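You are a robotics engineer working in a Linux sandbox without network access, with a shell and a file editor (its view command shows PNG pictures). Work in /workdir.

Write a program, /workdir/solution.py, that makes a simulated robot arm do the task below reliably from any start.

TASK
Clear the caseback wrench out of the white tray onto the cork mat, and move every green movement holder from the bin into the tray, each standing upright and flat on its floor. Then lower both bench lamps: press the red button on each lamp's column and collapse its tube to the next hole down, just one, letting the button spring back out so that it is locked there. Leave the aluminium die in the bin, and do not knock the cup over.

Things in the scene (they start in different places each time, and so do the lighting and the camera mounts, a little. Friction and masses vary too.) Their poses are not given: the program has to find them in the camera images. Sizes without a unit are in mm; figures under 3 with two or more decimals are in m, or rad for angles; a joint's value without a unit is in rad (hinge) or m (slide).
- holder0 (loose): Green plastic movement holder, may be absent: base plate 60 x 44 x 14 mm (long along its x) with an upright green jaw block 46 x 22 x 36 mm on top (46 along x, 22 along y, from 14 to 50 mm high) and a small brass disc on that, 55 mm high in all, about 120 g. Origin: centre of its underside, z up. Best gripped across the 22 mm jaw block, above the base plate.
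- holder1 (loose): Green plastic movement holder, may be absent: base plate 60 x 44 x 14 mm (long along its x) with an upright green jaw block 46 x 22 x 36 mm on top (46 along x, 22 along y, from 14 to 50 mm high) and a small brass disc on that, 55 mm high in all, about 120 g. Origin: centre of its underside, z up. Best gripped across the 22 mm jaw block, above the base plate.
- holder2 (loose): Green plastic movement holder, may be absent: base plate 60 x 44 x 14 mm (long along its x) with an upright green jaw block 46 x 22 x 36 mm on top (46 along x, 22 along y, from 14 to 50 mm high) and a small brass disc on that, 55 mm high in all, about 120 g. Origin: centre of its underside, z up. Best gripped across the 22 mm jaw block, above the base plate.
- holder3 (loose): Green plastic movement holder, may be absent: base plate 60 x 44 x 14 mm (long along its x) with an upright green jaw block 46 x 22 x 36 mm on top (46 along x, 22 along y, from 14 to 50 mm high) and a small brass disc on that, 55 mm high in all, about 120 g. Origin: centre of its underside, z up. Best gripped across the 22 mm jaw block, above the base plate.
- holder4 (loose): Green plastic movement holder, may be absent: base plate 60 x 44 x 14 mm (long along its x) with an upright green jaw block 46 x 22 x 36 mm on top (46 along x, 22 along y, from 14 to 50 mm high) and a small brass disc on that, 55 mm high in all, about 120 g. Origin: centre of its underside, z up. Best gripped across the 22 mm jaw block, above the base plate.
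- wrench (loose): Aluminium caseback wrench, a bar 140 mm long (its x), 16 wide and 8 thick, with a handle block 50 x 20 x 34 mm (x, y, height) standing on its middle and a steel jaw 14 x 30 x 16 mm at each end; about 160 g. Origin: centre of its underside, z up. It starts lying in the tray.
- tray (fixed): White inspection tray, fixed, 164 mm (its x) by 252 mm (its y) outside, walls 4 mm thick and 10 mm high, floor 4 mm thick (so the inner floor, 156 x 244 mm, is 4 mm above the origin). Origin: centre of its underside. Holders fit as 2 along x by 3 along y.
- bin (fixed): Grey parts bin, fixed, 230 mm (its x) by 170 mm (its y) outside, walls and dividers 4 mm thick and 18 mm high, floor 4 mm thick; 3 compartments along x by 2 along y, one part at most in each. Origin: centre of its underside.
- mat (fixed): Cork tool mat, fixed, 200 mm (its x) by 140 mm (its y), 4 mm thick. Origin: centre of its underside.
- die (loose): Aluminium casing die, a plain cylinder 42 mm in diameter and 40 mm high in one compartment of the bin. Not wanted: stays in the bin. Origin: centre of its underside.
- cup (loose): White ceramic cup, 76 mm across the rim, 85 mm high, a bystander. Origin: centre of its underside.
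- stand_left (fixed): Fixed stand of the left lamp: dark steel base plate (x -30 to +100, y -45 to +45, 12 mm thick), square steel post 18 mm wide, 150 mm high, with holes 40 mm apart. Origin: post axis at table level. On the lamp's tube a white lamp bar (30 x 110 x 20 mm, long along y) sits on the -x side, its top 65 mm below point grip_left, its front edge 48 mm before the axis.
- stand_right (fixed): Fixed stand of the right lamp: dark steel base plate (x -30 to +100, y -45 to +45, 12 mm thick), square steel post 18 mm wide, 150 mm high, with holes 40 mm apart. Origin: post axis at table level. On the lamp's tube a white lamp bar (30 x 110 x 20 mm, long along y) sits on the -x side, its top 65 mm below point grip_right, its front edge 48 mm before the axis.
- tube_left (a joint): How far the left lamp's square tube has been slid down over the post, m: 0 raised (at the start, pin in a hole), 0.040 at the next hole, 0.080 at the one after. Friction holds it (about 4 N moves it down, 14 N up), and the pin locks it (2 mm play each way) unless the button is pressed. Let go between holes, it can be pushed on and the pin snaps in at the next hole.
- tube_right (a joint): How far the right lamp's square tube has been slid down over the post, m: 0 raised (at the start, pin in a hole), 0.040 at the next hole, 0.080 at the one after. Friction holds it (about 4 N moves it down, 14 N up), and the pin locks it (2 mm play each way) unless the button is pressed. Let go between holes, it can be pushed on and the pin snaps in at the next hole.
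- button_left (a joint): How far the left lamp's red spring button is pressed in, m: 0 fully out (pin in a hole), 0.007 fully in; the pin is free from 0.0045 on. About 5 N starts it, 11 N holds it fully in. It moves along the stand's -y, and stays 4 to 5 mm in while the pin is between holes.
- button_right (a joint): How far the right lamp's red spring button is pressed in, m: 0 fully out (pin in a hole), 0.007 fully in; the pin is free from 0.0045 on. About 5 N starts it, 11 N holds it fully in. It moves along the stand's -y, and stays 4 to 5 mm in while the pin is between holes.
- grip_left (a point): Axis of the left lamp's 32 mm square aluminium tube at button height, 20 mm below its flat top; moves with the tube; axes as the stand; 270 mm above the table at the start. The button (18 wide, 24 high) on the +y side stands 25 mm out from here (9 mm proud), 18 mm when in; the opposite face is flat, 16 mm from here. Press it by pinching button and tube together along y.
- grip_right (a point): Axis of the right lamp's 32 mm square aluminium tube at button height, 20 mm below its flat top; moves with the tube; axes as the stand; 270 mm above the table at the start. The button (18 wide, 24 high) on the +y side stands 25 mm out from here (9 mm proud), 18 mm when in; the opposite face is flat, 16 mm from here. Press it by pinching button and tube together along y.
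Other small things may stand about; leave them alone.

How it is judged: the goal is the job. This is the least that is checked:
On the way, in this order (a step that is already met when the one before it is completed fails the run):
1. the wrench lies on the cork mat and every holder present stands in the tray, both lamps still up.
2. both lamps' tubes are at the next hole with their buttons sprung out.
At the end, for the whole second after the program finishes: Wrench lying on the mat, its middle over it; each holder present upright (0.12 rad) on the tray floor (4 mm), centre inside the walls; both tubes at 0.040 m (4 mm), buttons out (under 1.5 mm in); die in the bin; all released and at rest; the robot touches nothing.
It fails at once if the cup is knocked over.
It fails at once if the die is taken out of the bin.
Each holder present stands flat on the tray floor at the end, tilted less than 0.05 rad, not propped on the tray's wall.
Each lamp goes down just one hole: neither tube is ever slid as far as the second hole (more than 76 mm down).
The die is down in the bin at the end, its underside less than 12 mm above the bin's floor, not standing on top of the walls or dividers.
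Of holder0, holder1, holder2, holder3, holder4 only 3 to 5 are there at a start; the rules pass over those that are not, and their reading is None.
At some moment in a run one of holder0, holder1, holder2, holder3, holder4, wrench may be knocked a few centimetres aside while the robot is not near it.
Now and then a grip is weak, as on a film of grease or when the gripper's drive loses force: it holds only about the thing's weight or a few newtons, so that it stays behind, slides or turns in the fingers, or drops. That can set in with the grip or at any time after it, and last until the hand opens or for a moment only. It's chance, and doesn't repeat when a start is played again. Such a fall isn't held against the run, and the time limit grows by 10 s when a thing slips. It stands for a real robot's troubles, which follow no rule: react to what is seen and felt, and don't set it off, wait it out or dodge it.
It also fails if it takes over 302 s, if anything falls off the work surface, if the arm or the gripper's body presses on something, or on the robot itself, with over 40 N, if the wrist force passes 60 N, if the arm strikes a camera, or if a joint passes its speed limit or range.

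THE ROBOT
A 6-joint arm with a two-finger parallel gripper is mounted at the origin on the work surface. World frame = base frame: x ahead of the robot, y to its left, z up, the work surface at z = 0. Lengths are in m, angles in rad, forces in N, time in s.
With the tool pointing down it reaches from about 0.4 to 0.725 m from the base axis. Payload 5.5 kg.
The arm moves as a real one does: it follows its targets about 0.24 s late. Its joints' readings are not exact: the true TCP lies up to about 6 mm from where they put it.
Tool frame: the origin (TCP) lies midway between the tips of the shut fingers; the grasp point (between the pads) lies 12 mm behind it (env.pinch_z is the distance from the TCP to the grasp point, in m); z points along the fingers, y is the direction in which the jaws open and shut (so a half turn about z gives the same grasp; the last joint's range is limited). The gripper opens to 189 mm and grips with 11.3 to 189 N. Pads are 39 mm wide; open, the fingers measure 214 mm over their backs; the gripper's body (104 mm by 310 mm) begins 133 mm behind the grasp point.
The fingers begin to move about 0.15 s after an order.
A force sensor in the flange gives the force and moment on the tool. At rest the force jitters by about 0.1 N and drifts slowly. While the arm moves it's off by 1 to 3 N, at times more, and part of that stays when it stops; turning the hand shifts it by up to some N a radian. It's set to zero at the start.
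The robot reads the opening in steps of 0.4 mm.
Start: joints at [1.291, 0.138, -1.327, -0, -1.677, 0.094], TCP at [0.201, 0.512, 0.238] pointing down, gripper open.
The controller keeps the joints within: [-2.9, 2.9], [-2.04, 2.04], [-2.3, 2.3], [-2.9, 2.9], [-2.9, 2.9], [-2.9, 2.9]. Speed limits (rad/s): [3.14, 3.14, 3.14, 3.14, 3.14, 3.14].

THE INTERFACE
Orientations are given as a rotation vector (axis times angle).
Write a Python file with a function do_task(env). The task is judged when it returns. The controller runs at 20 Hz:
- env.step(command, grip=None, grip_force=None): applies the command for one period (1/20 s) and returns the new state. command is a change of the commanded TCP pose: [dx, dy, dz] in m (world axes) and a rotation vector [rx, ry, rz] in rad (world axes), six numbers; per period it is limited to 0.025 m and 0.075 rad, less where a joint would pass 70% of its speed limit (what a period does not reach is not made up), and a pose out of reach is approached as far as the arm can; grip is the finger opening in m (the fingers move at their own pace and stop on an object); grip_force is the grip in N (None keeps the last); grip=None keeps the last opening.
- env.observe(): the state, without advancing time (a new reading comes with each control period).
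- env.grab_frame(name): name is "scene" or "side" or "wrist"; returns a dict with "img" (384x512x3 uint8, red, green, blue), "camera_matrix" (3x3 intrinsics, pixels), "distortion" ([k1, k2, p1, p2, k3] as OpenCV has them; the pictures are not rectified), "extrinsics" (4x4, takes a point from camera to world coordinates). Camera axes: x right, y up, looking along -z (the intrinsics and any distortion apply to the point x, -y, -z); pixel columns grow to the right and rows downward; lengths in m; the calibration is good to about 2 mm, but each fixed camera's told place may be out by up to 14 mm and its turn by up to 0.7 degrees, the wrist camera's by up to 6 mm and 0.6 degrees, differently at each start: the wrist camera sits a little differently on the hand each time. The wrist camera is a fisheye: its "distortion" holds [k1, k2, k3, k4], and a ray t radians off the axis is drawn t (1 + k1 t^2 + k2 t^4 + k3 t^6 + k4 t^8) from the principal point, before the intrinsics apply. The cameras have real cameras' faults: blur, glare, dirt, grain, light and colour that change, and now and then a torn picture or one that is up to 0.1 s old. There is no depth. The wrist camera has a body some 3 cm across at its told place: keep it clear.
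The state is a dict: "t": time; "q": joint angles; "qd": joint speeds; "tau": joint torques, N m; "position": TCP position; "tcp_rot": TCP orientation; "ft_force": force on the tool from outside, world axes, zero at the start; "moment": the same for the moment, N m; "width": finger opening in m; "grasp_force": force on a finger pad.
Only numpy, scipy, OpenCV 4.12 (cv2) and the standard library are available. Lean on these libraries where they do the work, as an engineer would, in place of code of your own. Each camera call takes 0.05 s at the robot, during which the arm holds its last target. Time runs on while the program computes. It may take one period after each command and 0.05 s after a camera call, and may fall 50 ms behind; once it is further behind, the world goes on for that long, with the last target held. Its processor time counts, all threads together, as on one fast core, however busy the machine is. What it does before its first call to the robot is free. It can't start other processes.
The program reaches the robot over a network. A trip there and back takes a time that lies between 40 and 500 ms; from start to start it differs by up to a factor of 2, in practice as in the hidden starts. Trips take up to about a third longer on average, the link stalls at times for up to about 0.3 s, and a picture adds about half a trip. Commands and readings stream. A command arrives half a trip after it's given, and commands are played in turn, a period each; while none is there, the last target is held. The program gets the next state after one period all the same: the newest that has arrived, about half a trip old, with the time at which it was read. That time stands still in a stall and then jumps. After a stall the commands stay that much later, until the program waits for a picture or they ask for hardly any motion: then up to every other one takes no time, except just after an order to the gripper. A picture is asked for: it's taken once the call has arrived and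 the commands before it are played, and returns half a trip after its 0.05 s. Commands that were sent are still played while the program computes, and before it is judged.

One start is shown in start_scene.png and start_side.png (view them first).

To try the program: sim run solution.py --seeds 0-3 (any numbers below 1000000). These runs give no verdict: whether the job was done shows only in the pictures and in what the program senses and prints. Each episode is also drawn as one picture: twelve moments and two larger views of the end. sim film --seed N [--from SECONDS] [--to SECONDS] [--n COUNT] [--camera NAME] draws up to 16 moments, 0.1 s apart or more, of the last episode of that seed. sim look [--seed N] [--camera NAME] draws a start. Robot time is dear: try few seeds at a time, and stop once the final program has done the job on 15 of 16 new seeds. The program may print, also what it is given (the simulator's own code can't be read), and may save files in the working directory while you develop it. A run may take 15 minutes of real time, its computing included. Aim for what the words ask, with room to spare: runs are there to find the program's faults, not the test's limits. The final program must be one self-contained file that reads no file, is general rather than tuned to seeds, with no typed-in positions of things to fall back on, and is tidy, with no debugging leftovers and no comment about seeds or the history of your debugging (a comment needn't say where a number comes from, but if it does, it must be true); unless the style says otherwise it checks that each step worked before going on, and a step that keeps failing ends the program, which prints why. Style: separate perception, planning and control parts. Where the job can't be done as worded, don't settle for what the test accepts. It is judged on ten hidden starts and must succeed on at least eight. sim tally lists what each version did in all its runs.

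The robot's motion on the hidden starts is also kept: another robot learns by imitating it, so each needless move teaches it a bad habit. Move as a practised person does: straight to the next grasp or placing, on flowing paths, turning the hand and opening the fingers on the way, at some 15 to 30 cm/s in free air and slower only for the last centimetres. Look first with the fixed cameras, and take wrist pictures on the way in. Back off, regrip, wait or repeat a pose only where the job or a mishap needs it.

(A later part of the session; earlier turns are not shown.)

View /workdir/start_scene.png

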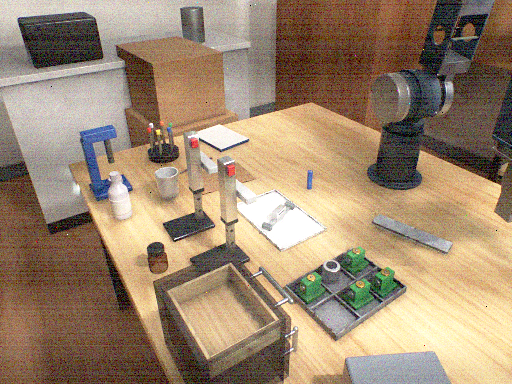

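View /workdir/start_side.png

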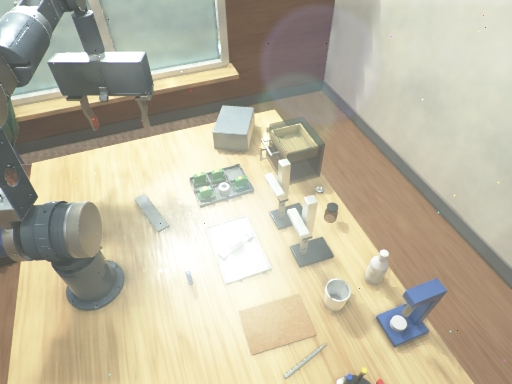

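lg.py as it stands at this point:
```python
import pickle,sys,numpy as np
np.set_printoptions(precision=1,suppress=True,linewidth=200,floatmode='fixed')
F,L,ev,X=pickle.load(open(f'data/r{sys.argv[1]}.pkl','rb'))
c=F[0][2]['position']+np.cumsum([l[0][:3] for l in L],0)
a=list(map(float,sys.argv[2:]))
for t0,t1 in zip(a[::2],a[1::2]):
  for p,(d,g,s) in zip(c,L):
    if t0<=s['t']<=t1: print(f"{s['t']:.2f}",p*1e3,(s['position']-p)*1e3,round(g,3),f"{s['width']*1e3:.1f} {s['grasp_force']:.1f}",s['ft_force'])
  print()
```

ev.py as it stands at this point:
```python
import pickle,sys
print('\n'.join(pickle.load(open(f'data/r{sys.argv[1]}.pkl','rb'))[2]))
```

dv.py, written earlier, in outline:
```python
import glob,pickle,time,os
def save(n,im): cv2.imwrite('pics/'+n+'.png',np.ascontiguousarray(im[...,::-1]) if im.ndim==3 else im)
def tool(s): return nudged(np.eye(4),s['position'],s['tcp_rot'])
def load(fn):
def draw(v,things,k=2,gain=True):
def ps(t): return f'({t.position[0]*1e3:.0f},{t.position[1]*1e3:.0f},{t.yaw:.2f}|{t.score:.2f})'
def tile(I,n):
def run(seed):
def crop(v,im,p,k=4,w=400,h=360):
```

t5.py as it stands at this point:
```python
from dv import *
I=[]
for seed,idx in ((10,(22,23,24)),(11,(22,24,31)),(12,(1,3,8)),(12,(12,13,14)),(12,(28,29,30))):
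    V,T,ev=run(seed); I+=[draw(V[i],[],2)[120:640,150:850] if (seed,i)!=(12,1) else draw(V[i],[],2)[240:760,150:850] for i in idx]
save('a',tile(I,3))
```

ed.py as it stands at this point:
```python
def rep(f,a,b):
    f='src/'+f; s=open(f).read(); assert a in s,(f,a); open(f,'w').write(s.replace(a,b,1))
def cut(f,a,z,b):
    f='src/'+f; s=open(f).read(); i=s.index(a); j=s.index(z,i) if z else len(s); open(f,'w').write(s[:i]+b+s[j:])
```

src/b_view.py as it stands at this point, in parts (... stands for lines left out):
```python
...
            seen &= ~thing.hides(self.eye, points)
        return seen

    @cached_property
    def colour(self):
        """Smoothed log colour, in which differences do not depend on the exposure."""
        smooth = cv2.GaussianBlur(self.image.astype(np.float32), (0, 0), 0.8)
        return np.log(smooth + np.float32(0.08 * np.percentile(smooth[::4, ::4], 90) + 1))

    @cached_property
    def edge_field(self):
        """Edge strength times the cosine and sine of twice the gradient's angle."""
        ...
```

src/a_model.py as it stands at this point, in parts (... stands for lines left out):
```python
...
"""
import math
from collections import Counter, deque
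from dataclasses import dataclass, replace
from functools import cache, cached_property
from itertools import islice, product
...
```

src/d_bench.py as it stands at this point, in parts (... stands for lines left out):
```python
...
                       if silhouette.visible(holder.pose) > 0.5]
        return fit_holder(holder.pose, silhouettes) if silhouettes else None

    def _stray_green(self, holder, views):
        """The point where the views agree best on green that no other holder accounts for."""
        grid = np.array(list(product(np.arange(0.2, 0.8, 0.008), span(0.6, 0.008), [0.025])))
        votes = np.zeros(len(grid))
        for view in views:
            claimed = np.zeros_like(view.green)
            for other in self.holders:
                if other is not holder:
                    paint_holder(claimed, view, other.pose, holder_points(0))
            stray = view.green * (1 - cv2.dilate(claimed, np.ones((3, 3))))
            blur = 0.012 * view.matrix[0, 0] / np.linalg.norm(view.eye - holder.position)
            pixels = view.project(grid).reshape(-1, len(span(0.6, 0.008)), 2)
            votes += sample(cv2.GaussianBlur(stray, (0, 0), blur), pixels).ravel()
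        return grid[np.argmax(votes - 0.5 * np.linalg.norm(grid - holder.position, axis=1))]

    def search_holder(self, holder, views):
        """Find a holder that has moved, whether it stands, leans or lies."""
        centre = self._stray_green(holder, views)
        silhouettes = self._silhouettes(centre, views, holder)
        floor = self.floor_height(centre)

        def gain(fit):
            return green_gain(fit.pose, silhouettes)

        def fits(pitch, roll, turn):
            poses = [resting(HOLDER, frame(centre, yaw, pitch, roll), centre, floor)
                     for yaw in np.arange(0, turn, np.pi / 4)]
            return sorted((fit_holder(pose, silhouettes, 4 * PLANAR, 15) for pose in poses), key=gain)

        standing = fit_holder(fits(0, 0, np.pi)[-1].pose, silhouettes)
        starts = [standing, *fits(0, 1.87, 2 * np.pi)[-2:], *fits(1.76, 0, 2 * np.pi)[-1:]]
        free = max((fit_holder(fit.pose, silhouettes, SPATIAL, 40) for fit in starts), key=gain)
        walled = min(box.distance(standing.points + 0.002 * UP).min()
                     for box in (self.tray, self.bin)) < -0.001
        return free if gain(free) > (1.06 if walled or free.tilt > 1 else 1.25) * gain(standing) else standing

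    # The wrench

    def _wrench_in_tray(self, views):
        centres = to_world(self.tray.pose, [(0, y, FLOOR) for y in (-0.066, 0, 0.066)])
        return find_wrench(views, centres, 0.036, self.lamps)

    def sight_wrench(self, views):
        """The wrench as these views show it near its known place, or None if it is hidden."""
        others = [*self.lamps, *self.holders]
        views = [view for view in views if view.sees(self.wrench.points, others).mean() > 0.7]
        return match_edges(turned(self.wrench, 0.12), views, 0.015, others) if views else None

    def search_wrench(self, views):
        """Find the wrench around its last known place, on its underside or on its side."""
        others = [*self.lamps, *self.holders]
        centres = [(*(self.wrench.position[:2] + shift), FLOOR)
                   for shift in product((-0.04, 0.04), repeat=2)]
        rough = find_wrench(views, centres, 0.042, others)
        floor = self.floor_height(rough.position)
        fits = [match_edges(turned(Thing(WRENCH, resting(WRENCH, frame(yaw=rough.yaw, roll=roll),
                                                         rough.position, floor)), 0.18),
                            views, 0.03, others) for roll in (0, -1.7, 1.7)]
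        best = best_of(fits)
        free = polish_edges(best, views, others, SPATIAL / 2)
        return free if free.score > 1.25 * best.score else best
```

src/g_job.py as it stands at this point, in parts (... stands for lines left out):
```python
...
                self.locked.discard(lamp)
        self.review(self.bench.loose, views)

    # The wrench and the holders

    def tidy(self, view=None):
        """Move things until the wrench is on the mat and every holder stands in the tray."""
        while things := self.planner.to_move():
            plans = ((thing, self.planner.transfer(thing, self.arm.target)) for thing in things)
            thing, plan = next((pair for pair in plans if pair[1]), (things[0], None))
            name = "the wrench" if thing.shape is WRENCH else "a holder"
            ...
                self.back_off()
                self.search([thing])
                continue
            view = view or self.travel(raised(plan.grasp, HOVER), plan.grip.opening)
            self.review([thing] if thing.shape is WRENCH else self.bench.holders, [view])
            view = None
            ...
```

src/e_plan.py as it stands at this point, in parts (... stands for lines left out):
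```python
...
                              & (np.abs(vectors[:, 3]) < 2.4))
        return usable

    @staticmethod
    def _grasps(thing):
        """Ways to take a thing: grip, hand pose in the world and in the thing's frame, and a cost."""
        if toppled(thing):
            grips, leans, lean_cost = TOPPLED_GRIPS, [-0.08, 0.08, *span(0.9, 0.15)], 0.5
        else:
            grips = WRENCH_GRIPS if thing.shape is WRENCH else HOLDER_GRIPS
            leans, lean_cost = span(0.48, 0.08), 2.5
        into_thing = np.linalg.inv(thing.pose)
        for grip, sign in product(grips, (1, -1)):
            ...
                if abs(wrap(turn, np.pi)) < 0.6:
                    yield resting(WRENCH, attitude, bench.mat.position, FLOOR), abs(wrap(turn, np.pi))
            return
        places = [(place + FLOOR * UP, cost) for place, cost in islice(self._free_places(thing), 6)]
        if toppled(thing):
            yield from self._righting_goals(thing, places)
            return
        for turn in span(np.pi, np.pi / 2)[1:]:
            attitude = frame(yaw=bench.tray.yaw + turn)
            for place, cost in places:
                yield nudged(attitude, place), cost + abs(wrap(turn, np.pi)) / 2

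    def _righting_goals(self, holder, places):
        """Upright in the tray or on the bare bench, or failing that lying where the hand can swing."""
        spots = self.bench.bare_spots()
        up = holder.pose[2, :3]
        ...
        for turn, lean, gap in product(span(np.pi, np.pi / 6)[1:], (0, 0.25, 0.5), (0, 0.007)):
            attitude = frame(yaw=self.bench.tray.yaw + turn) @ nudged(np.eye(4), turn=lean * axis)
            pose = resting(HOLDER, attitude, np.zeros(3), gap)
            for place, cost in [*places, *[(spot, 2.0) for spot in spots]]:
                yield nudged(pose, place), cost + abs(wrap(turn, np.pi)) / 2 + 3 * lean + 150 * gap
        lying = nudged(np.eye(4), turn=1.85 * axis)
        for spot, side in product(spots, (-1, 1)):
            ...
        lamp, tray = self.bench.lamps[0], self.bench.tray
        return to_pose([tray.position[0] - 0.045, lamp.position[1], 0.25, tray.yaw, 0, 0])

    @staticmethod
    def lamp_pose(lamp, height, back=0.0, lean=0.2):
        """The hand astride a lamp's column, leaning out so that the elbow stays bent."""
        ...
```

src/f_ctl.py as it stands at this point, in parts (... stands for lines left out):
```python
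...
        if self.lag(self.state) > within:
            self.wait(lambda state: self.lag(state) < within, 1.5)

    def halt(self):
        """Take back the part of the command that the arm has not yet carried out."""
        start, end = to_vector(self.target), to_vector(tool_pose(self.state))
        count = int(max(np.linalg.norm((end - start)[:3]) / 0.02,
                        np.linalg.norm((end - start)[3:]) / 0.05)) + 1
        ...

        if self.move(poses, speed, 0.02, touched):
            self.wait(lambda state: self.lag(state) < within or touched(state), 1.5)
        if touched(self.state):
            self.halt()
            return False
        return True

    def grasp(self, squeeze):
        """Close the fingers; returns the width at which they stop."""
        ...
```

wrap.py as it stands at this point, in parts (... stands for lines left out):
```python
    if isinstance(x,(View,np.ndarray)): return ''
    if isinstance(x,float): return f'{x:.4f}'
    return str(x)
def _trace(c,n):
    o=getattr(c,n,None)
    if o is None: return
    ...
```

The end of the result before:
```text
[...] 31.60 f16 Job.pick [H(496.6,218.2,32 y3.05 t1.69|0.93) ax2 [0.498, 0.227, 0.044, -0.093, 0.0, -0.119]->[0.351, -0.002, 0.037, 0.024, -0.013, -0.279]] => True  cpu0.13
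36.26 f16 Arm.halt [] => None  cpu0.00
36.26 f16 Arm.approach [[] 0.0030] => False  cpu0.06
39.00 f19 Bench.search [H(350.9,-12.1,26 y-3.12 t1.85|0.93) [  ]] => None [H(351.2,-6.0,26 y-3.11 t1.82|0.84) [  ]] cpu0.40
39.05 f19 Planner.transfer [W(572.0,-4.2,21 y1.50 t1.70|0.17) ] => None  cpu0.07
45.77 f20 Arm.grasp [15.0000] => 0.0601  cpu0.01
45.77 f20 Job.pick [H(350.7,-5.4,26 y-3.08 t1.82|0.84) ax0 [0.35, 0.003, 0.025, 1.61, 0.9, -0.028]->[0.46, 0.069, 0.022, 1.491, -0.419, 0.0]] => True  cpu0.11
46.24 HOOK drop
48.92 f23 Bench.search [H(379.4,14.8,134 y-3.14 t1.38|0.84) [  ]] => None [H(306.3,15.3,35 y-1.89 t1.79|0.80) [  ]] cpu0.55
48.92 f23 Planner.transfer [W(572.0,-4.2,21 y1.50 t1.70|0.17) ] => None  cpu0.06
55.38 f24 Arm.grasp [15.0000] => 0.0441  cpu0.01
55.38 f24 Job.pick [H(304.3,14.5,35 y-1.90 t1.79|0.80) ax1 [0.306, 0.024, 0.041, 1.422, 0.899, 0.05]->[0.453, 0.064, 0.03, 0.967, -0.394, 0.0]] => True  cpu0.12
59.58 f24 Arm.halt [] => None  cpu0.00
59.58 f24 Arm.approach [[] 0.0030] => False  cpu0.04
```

```bash
cd /workdir; python3 lg.py 12 58.9 60.2; python3 ev.py 12 | head -8 | cut -c1-200; cat > t5.py <<'E'
from dv import *
I=[]
for seed,idx,p in ((10,(18,19,20,22,23,24),(.53,.25,0.02)),(10,(31,32,33,38,39,40),(.53,.25,0.02)),(12,(3,7,8,9,11,6),(.53,0,0.02)),(12,(21,22,23,24,24,24),(.31,0.02,0.02))):
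    V,T,ev=run(seed); I+=[crop(V[i],draw(V[i],[],4),np.array(p),w=340,h=340) for i in idx]
    if seed==10:I+=[crop(V[i],gm(V[i]),np.array(p),w=340,h=340) for i in idx]
save('a',tile(I,6))
E
python3 t5.py; sim film --seed 12 --from 54 --to 59.9 --n 6 --camera side
```

View /workdir/pics/a.png

```text
58.91 [452.8  63.8  44.0] [0.1 0.1 6.5] 0.0 44.1 15.0 [-0.5  0.0 -1.4]
58.97 [452.8  63.8  43.2] [0.1 0.1 6.4] 0.0 44.1 15.0 [-0.6  0.4 -1.3]
59.02 [452.8  63.8  42.5] [0.1 0.1 6.2] 0.0 44.1 15.0 [-0.6  0.3 -1.2]
59.08 [452.8  63.8  41.7] [0.1 0.1 6.1] 0.0 44.1 15.0 [-0.3  0.6 -1.1]
59.13 [452.8  63.8  41.0] [0.1 0.1 6.1] 0.0 44.1 15.0 [-0.5  0.8 -0.9]
59.18 [452.8  63.8  40.3] [0.1 0.1 6.1] 0.0 44.1 15.0 [-0.0  1.0 -0.9]
59.23 [452.8  63.8  39.5] [0.1 0.1 6.2] 0.0 44.1 15.0 [-0.5  0.4 -1.1]
59.28 [452.8  63.8  38.8] [0.1 0.1 6.1] 0.0 44.1 15.0 [-0.2  0.3 -0.8]
59.33 [452.8  63.8  38.0] [0.1 0.1 6.2] 0.0 44.1 15.0 [-0.1  0.5 -1.3]
59.36 [452.8  63.8  37.3] [0.1 0.2 6.5] 0.0 44.1 15.0 [-0.5  0.5 -0.6]
59.43 [452.8  63.8  36.5] [0.0 0.2 6.2] 0.0 44.1 15.0 [-1.4  1.3  1.2]
59.48 [452.8  63.8  35.8] [-0.0  0.4  6.2] 0.0 44.1 15.0 [-2.5  2.1  2.8]
59.53 [452.8  63.8  35.0] [-0.1  0.5  6.3] 0.0 44.1 15.0 [-4.9  3.4  5.7]
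59.58 [452.6  64.3  41.3] [-0.2  0.2 -0.6] 0.0 44.1 15.0 [-6.8  3.8  7.8]
59.63 [452.6  64.3  41.3] [-0.5  0.3 -1.6] 0.066 44.1 15.1 [-8.1  5.3  7.7]
59.68 [452.6  64.3  41.3] [-0.6  0.5 -2.2] 0.066 44.1 18.8 [-11.1   5.2  15.5]
59.73 [452.6  64.3  41.3] [-0.7  0.7 -2.6] 0.066 44.1 23.8 [-15.0   5.9  23.4]
59.78 [452.6  64.3  41.3] [-0.9  1.0 -2.9] 0.066 44.1 26.9 [-16.6   6.4  25.4]
59.82 [452.6  64.3  41.3] [-0.9  1.0 -2.9] 0.066 44.1 26.7 [-16.0   5.7  25.9]
59.88 [452.6  64.3  41.3] [-0.9  1.0 -2.9] 0.066 44.1 26.6 [-16.6   5.6  26.2]

start [L(673.8,42.8,0 y-0.04 t0.00|0.48) L(678.3,-125.3,0 y-0.17 t0.00|0.62) B(492.8,279.1,0 y-0.13 t0.00|0.47) T(485.1,4.9,0 y-0.07 t0.00|0.62) M(516.5,-291.7,0 y0.01 t0.00|0.30) D(417.8,254.1,4 y-0.
1.58 f2 Planner.transfer [W(491.3,57.4,4 y0.91 t0.00|0.25) ] => ax1 [0.493, 0.06, 0.02, 0.913, -0.24, 0.0]->[0.519, -0.292, 0.02, 0.008, -0.24, 0.0]  cpu0.03
1.58 f2 Planner.route [  0.0600 0.2100] => [  ]  cpu0.01
4.69 f3 Bench.anchor [] => True  cpu0.08
4.69 f3 Planner.transfer [W(497.7,49.6,4 y0.91 t0.00|0.25) ] => ax1 [0.499, 0.052, 0.02, 0.913, -0.24, 0.0]->[0.523, -0.302, 0.02, 0.008, -0.24, 0.0]  cpu0.04
4.69 f3 Bench.sight_wrench [[]] => W(508.2,33.9,4 y0.91 t0.00|0.09)  cpu0.01
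6.16 f6 Bench.search [W(497.7,49.6,4 y0.91 t0.00|0.25) [  ]] => None [W(496.9,50.4,4 y0.89 t0.00|0.20) [  ]] cpu0.99
6.16 f6 Planner.transfer [W(496.9,50.4,4 y0.89 t0.00|0.20) ] => ax1 [0.499, 0.053, 0.02, 0.892, -0.24, -0.0]->[0.523, -0.302, 0.02, 0.008, -0.24, 0.0]  cpu0.04
picture: /workdir/pics/part_0_12.png
Exception ignored on flushing sys.stdout:
BrokenPipeError: [Errno 32] Broken pipe
```

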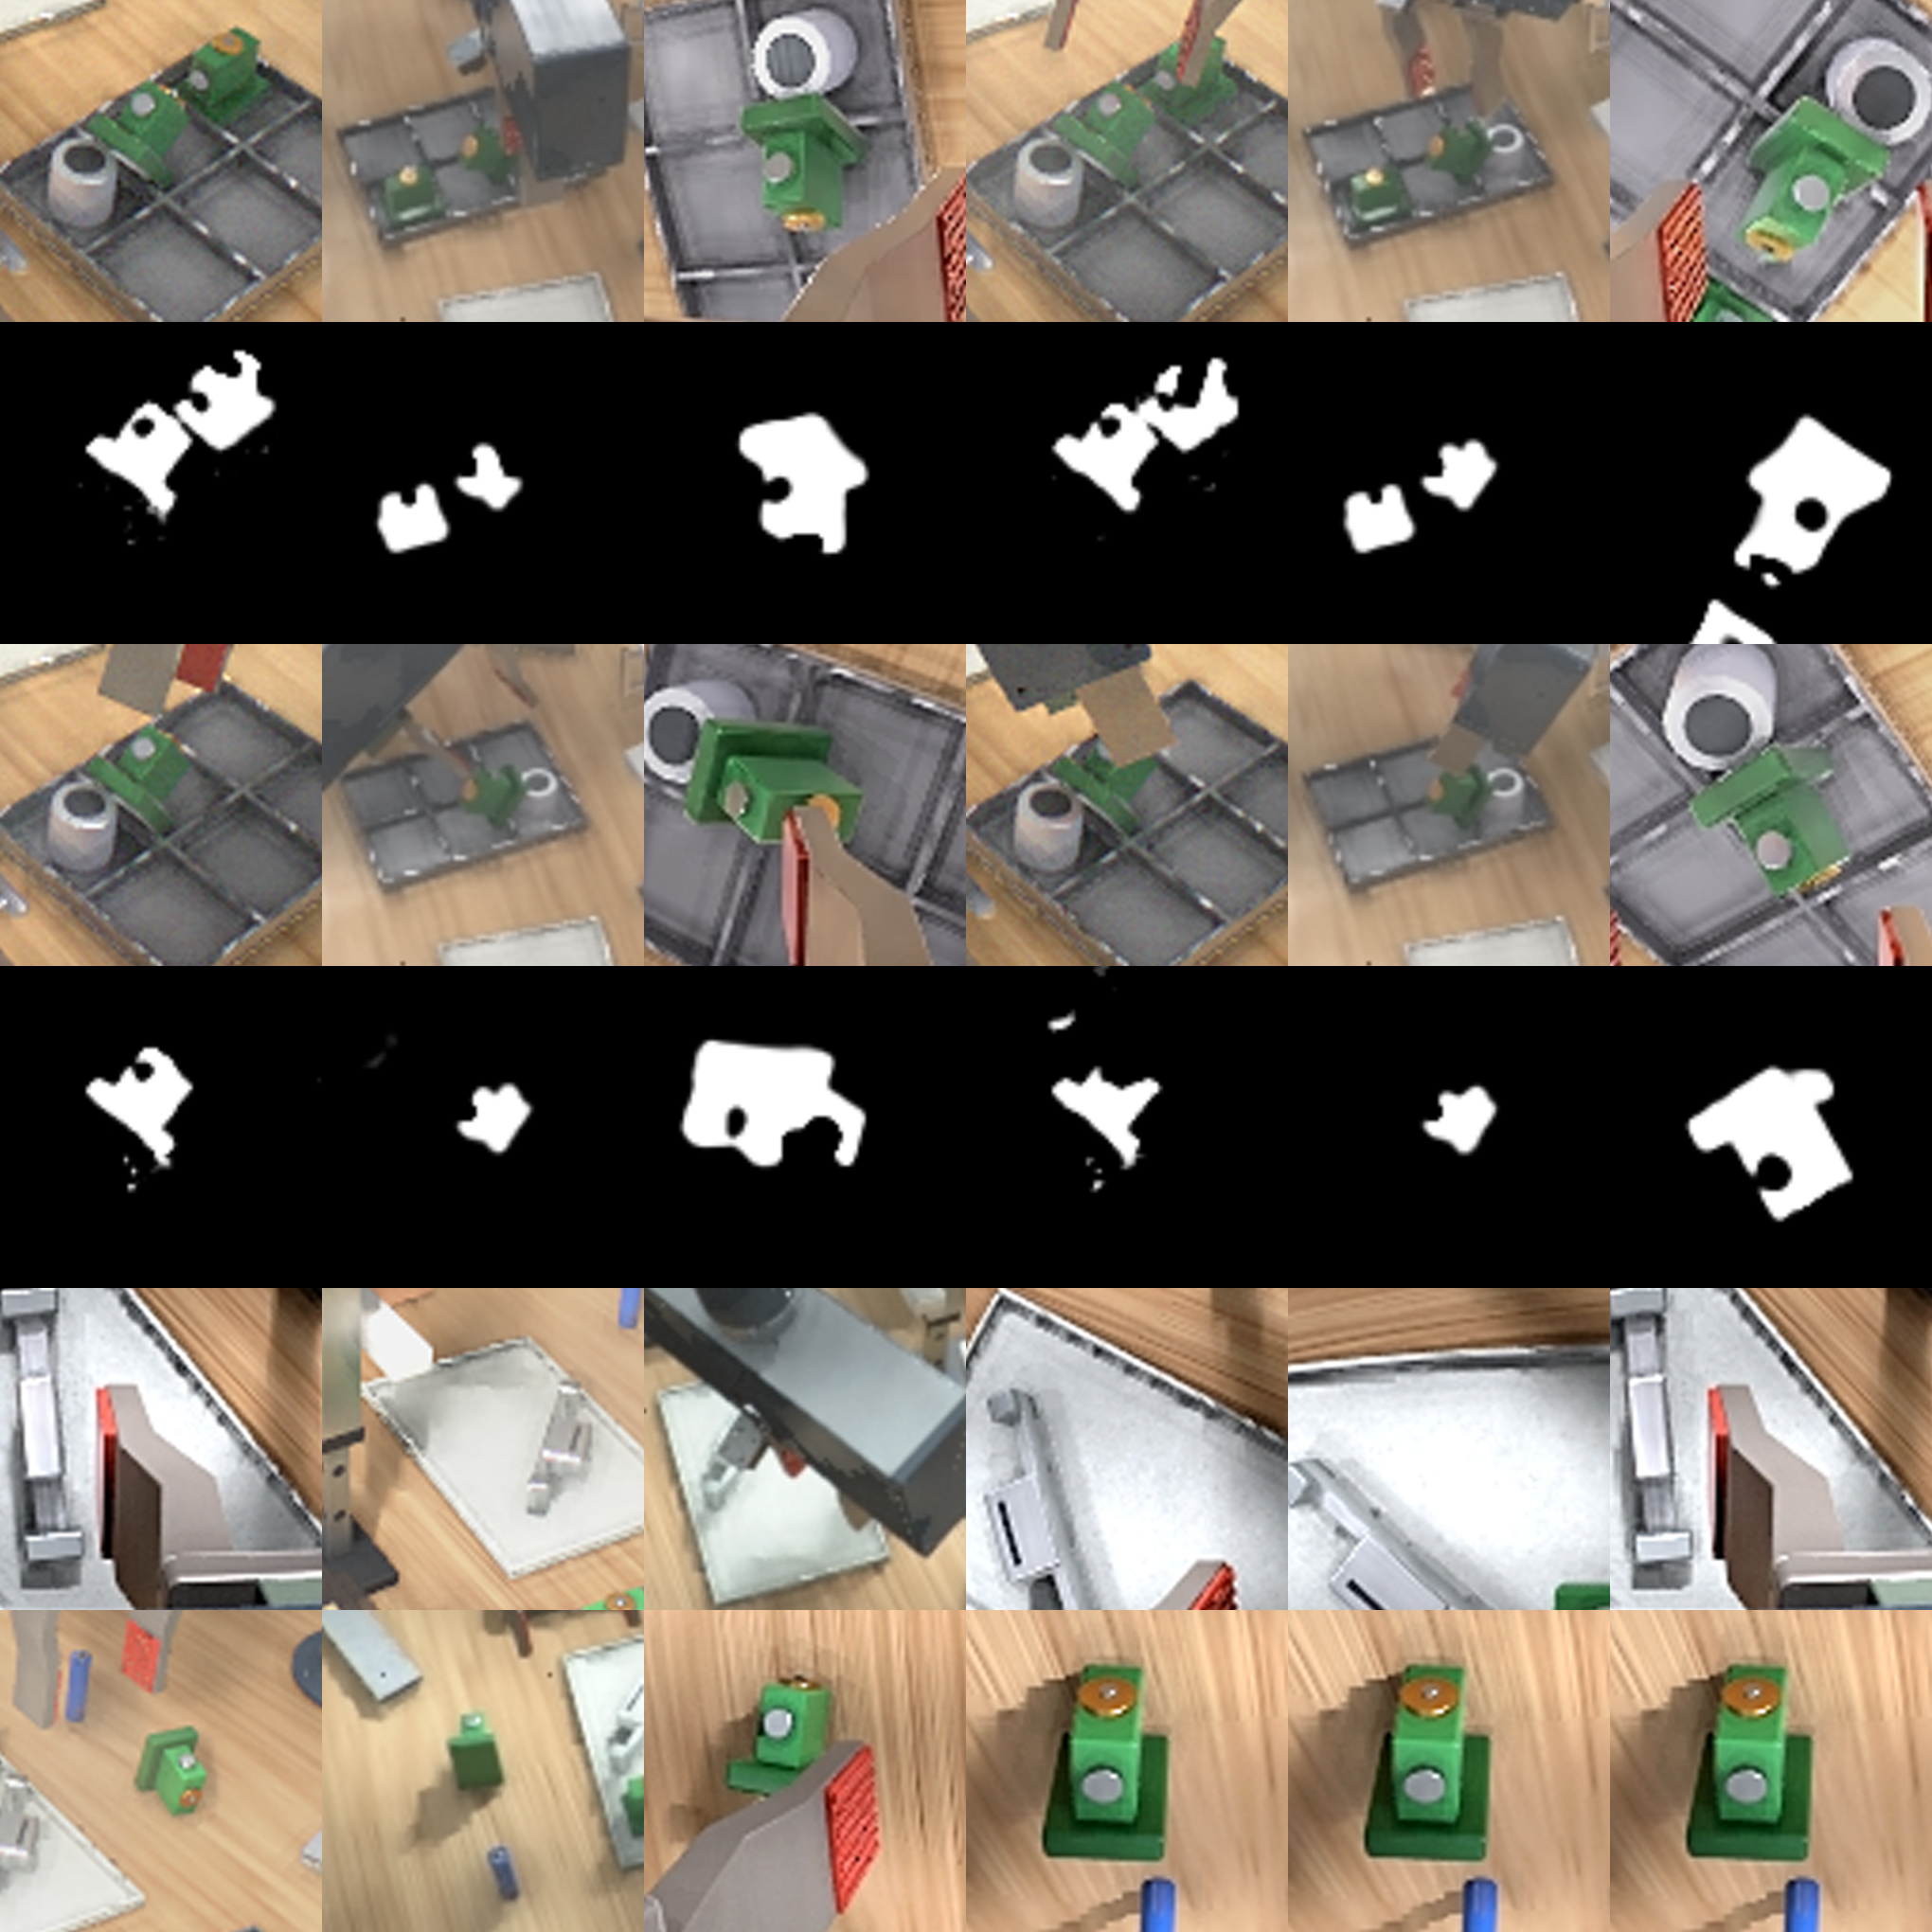

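```bash
cd /workdir; python3 - <<'E'
from ed import *
rep('b_view.py',"    @cached_property\n    def colour",'''    def without(self, fixtures):
        """The same view with the edges of these things blanked out."""
        blank = np.zeros(self.image.shape[:2], np.uint8)
        for fixture in fixtures:
            for low, high in zip(fixture.shape.low, fixture.shape.high):
                rim = [(low[0], low[1]), (low[0], high[1]), (high[0], high[1]), (high[0], low[1])]
                rim = np.linspace(rim, np.roll(rim, -1, 0), 8, axis=1).reshape(-1, 2)
                pixels = self.project(to_world(fixture.pose, np.c_[rim, np.full(len(rim), high[2])]))
                cv2.polylines(blank, [np.round(pixels).astype(np.int32)], True, 1, 3)
        view = copy(self)
        view.edge_field = self.edge_field * (1 - blank[..., None])
        return view

    @cached_property
    def colour''')
rep('a_model.py',"from dataclasses","from copy import copy\nfrom dataclasses")
cut('d_bench.py',"    def _stray_green","    # The wrench",'''    def _stray_green(self, holder, views):
        """The point where the views agree best on green that no other holder accounts for."""
        maps = []
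        for view in views:
            claimed = np.zeros_like(view.green)
            for other in self.holders:
                if other is not holder:
                    paint_holder(claimed, view, other.pose, holder_points(0))
            stray = view.green * (1 - cv2.dilate(claimed, np.ones((3, 3))))
            blur = 0.016 * view.matrix[0, 0] / np.linalg.norm(view.eye - holder.position)
            maps.append(cv2.GaussianBlur(stray, (0, 0), blur))
        best = np.r_[holder.position[:2], 0.03]
        for reach, step, rises in ((0.32, 0.008, [0]), (0.021, 0.003, span(0.015, 0.003))):
            grid = best + np.stack(np.meshgrid(span(reach, step), span(reach, step), rises), -1)
            grid = grid.reshape(len(grid), -1, 3)
            votes = sum(sample(green, view.project(grid)) for green, view in zip(maps, views))
            best = grid.reshape(-1, 3)[np.argmax(votes - 0.5 * np.linalg.norm(grid - best, axis=-1))]
        return best

    def search_holder(self, holder, views):
        """Find a holder that has moved, whether it stands, leans or lies."""
        centre = self._stray_green(holder, views)
        silhouettes = self._silhouettes(centre, views, holder)

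        def best(fits, count):
            return sorted(fits, key=lambda fit: -green_gain(fit.pose, silhouettes))[:count]

        poses = [resting(HOLDER, frame(yaw=yaw), centre, self.floor_height(centre))
                 for yaw in span(np.pi / 2, np.pi / 4)[1:]]
        standing, = best([fit_holder(pose, silhouettes, 3 * PLANAR, 15) for pose in poses], 1)
        standing = fit_holder(standing.pose, silhouettes)
        walled = min(box.distance(standing.points + 0.002 * UP).min() for box in (self.tray, self.bin)) < 0
        fits = [standing]
        if standing.score < 0.78:
            fits += [Thing(HOLDER, frame(centre, yaw, tilt) @ frame(-0.02 * UP, spin))
                     for yaw, tilt, spin in product(span(np.pi, np.pi / 6)[1:], np.arange(0.45, 2.8, 0.45),
                                                    span(np.pi / 2, np.pi / 4)[1:])]
        for count, effort in ((20, 9), (5, 25), (2, 35)):
            fits = [fit_holder(fit.pose, silhouettes, SPATIAL, effort) for fit in best(fits, count)]
        free, = best(fits, 1)
        lead = 1.06 if walled or free.tilt > 0.6 else 1.25
        return free if green_gain(free.pose, silhouettes) > lead * green_gain(standing.pose, silhouettes) else standing

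''')
cut('d_bench.py',"    def search_wrench",None,'''    def search_wrench(self, views):
        """Find the wrench around its last known place, on its underside or on its side."""
        others = [*self.lamps, *self.holders]
        views = [view.without([self.tray, self.mat]) for view in views]
        last = self.wrench.middle

        def match(attitudes, shifts, reach):
            guesses = [Thing(WRENCH, resting(WRENCH, attitude, last + (*shift, 0), self.floor_height(last)))
                       for attitude in attitudes for shift in shifts]
            return match_edges(guesses, views, reach, others)

        def on_side(yaws):
            return [frame(yaw=yaw, roll=roll) for yaw in yaws for roll in (-1.7, 1.7)]

        best = match([frame(yaw=self.wrench.yaw + turn) for turn in span(0.6, 0.1)], [(0, 0)], 0.06)
        if best.score < 0.2:
            yaws = span(np.pi / 2, np.pi / 20)[1:]
            best = match([frame(yaw=yaw) for yaw in yaws] + on_side(yaws),
                         list(product((-0.045, 0.045), repeat=2)), 0.045)
        last = best.middle
        best = best_of([best, match(on_side(best.yaw + span(0.1, 0.05)), [(0, 0)], 0.024),
                        match([frame(yaw=best.yaw)], [(0, 0)], 0.024)])
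        free = polish_edges(best, views, others, SPATIAL / 2)
        return free if free.score > 1.3 * best.score else best


''')
cut('e_plan.py',"        places = [(place + FLOOR","        for turn in span(np.pi, np.pi / 2)",'''        if toppled(thing):
            yield from self._righting_goals(thing)
            return
        places = [(place + FLOOR * UP, cost) for place, cost in islice(self._free_places(thing), 6)]
''')
rep('e_plan.py',"def _righting_goals(self, holder, places):\n        \"\"\"Upright in the tray or on the bare bench, or failing that lying where","def _righting_goals(self, holder):\n        \"\"\"Upright on the bare bench, away from walls, or failing that lying where")
rep('e_plan.py',"""            for place, cost in [*places, *[(spot, 2.0) for spot in spots]]:
                yield nudged(pose, place), cost + abs(wrap(turn, np.pi)) / 2 + 3 * lean + 150 * gap""","""            for spot in spots:
                yield nudged(pose, spot), apart(spot, holder.position) + 3 * lean + 150 * gap""")
rep('f_ctl.py','''    def halt(self):
        """Take back the part of the command that the arm has not yet carried out."""
        start, end = to_vector(self.target), to_vector(tool_pose(self.state))''','''    def halt(self, give=(0, 0, 0)):
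        """Take back the part of the command not yet carried out, and give way by a small shift."""
        start, end = to_vector(self.target), to_vector(nudged(tool_pose(self.state), give))''')
rep('f_ctl.py','''        if touched(self.state):
            self.halt()
            return False
        return True
''','''        if not touched(self.state):
            return True
        push = self.state["ft_force"] - rest
        self.halt(0.002 * push / np.linalg.norm(push))
        self.wait(lambda state: self.lag(state) < 0.0015 and not touched(state), 1.0)
        return False
''')
cut('g_job.py',"            plans = ((thing","            view = view or",'''            if things[0].shape is WRENCH:
                things = things[:1]
            plans = ((thing, self.planner.transfer(thing, self.arm.target)) for thing in things)
            thing, plan = next((pair for pair in plans if pair[1]), (things[0], None))
            name = "the wrench" if thing.shape is WRENCH else "a holder"
            self.attempt(thing, f"moving {name}" if plan else f"finding a safe way to move {name}")
            if plan is None:
                view = self.travel(self.planner.viewpoint(thing, self.attempts[thing]), LAMP_OPENING)
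                self.bench.search(thing, [*self.cameras.look_fixed(), view])
                view = None
                continue
''')
rep('e_plan.py',"    @staticmethod\n    def lamp_pose",'''    def viewpoint(self, thing, attempt):
        """A pose for a fresh look at a thing, from alternate sides."""
        x, y, _ = thing.position
        return to_pose([np.clip(x - 0.05, 0.38, self.bench.tray.position[0]), y + 0.06 * (-1) ** attempt,
                        0.17, 0, 0, 0])

    @staticmethod
    def lamp_pose''')
E
cat > t10.py <<'E'
from dv import *
exec(open('wrap.py').read().split('def _trace')[0])
I=[]
def bench(seed):
    V,T,ev=run(seed); b=Bench.__new__(Bench); b.lamps=T[:2]; b.bin,b.tray,b.mat,b.wrench=T[2:6]; b.holders=[]; return V,b
V,b=bench(10)
for k in (18,22,31,38):
    h=Thing(HOLDER,frame((.565,.2,.1))); b.holders=[h,Thing(HOLDER,frame((.51,-.051,.004),2.54)),Thing(HOLDER,frame((.441,.214,.004),.15) if k<30 else frame((.509,-.122,.004),-.08))]
    t0=time.time(); f=b.search_holder(h,V[k:k+3]); print(_f(f),time.time()-t0); I+=[crop(v,draw(v,[f],4),f.position,w=330,h=330) for v in V[k:k+3]]
V,b=bench(12); b.wrench.pose=frame((.5016,-.0235,.111),.7)
t0=time.time(); f=b.search_wrench(V[7:10]); print(_f(f),time.time()-t0); I+=[crop(v,draw(v,[f],4),f.position,w=330,h=330) for v in V[7:10]]
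b.wrench.pose=frame((.4977,.0496,.004),.91)
for k in (3,6): f=b.sight_wrench([V[k]]); print(_f(f),_f(polish_edges(b.wrench,[V[k]])),V[k].sees(b.wrench.points).mean()); I.append(crop(V[k],draw(V[k],[b.wrench,b.tray],4),f.position,w=330,h=330))
save('a',np.vstack([tile(I,6),cv2.resize(np.hstack([V[3].image,V[6].image]),(1980,742))]))
E
python3 t10.py
```

View /workdir/pics/a.png

```text
H(556.8,244.0,28 y-2.97 t0.99|0.81) 0.6670949459075928
H(558.3,242.2,29 y-2.97 t0.99|0.80) 0.6191153526306152
H(559.4,243.7,28 y-2.99 t1.01|0.86) 1.026352882385254
H(558.5,243.4,27 y-3.02 t0.97|0.79) 1.0827434062957764
W(456.8,38.0,21 y1.07 t1.70|0.14) 1.7785062789916992
W(508.5,34.2,4 y0.91 t0.00|0.09) W(496.6,51.1,4 y0.91 t0.00|0.24) 0.7833333333333333
W(512.2,38.9,4 y0.91 t0.00|0.13) W(496.8,50.7,4 y0.89 t0.00|0.26) 0.7833333333333333
```

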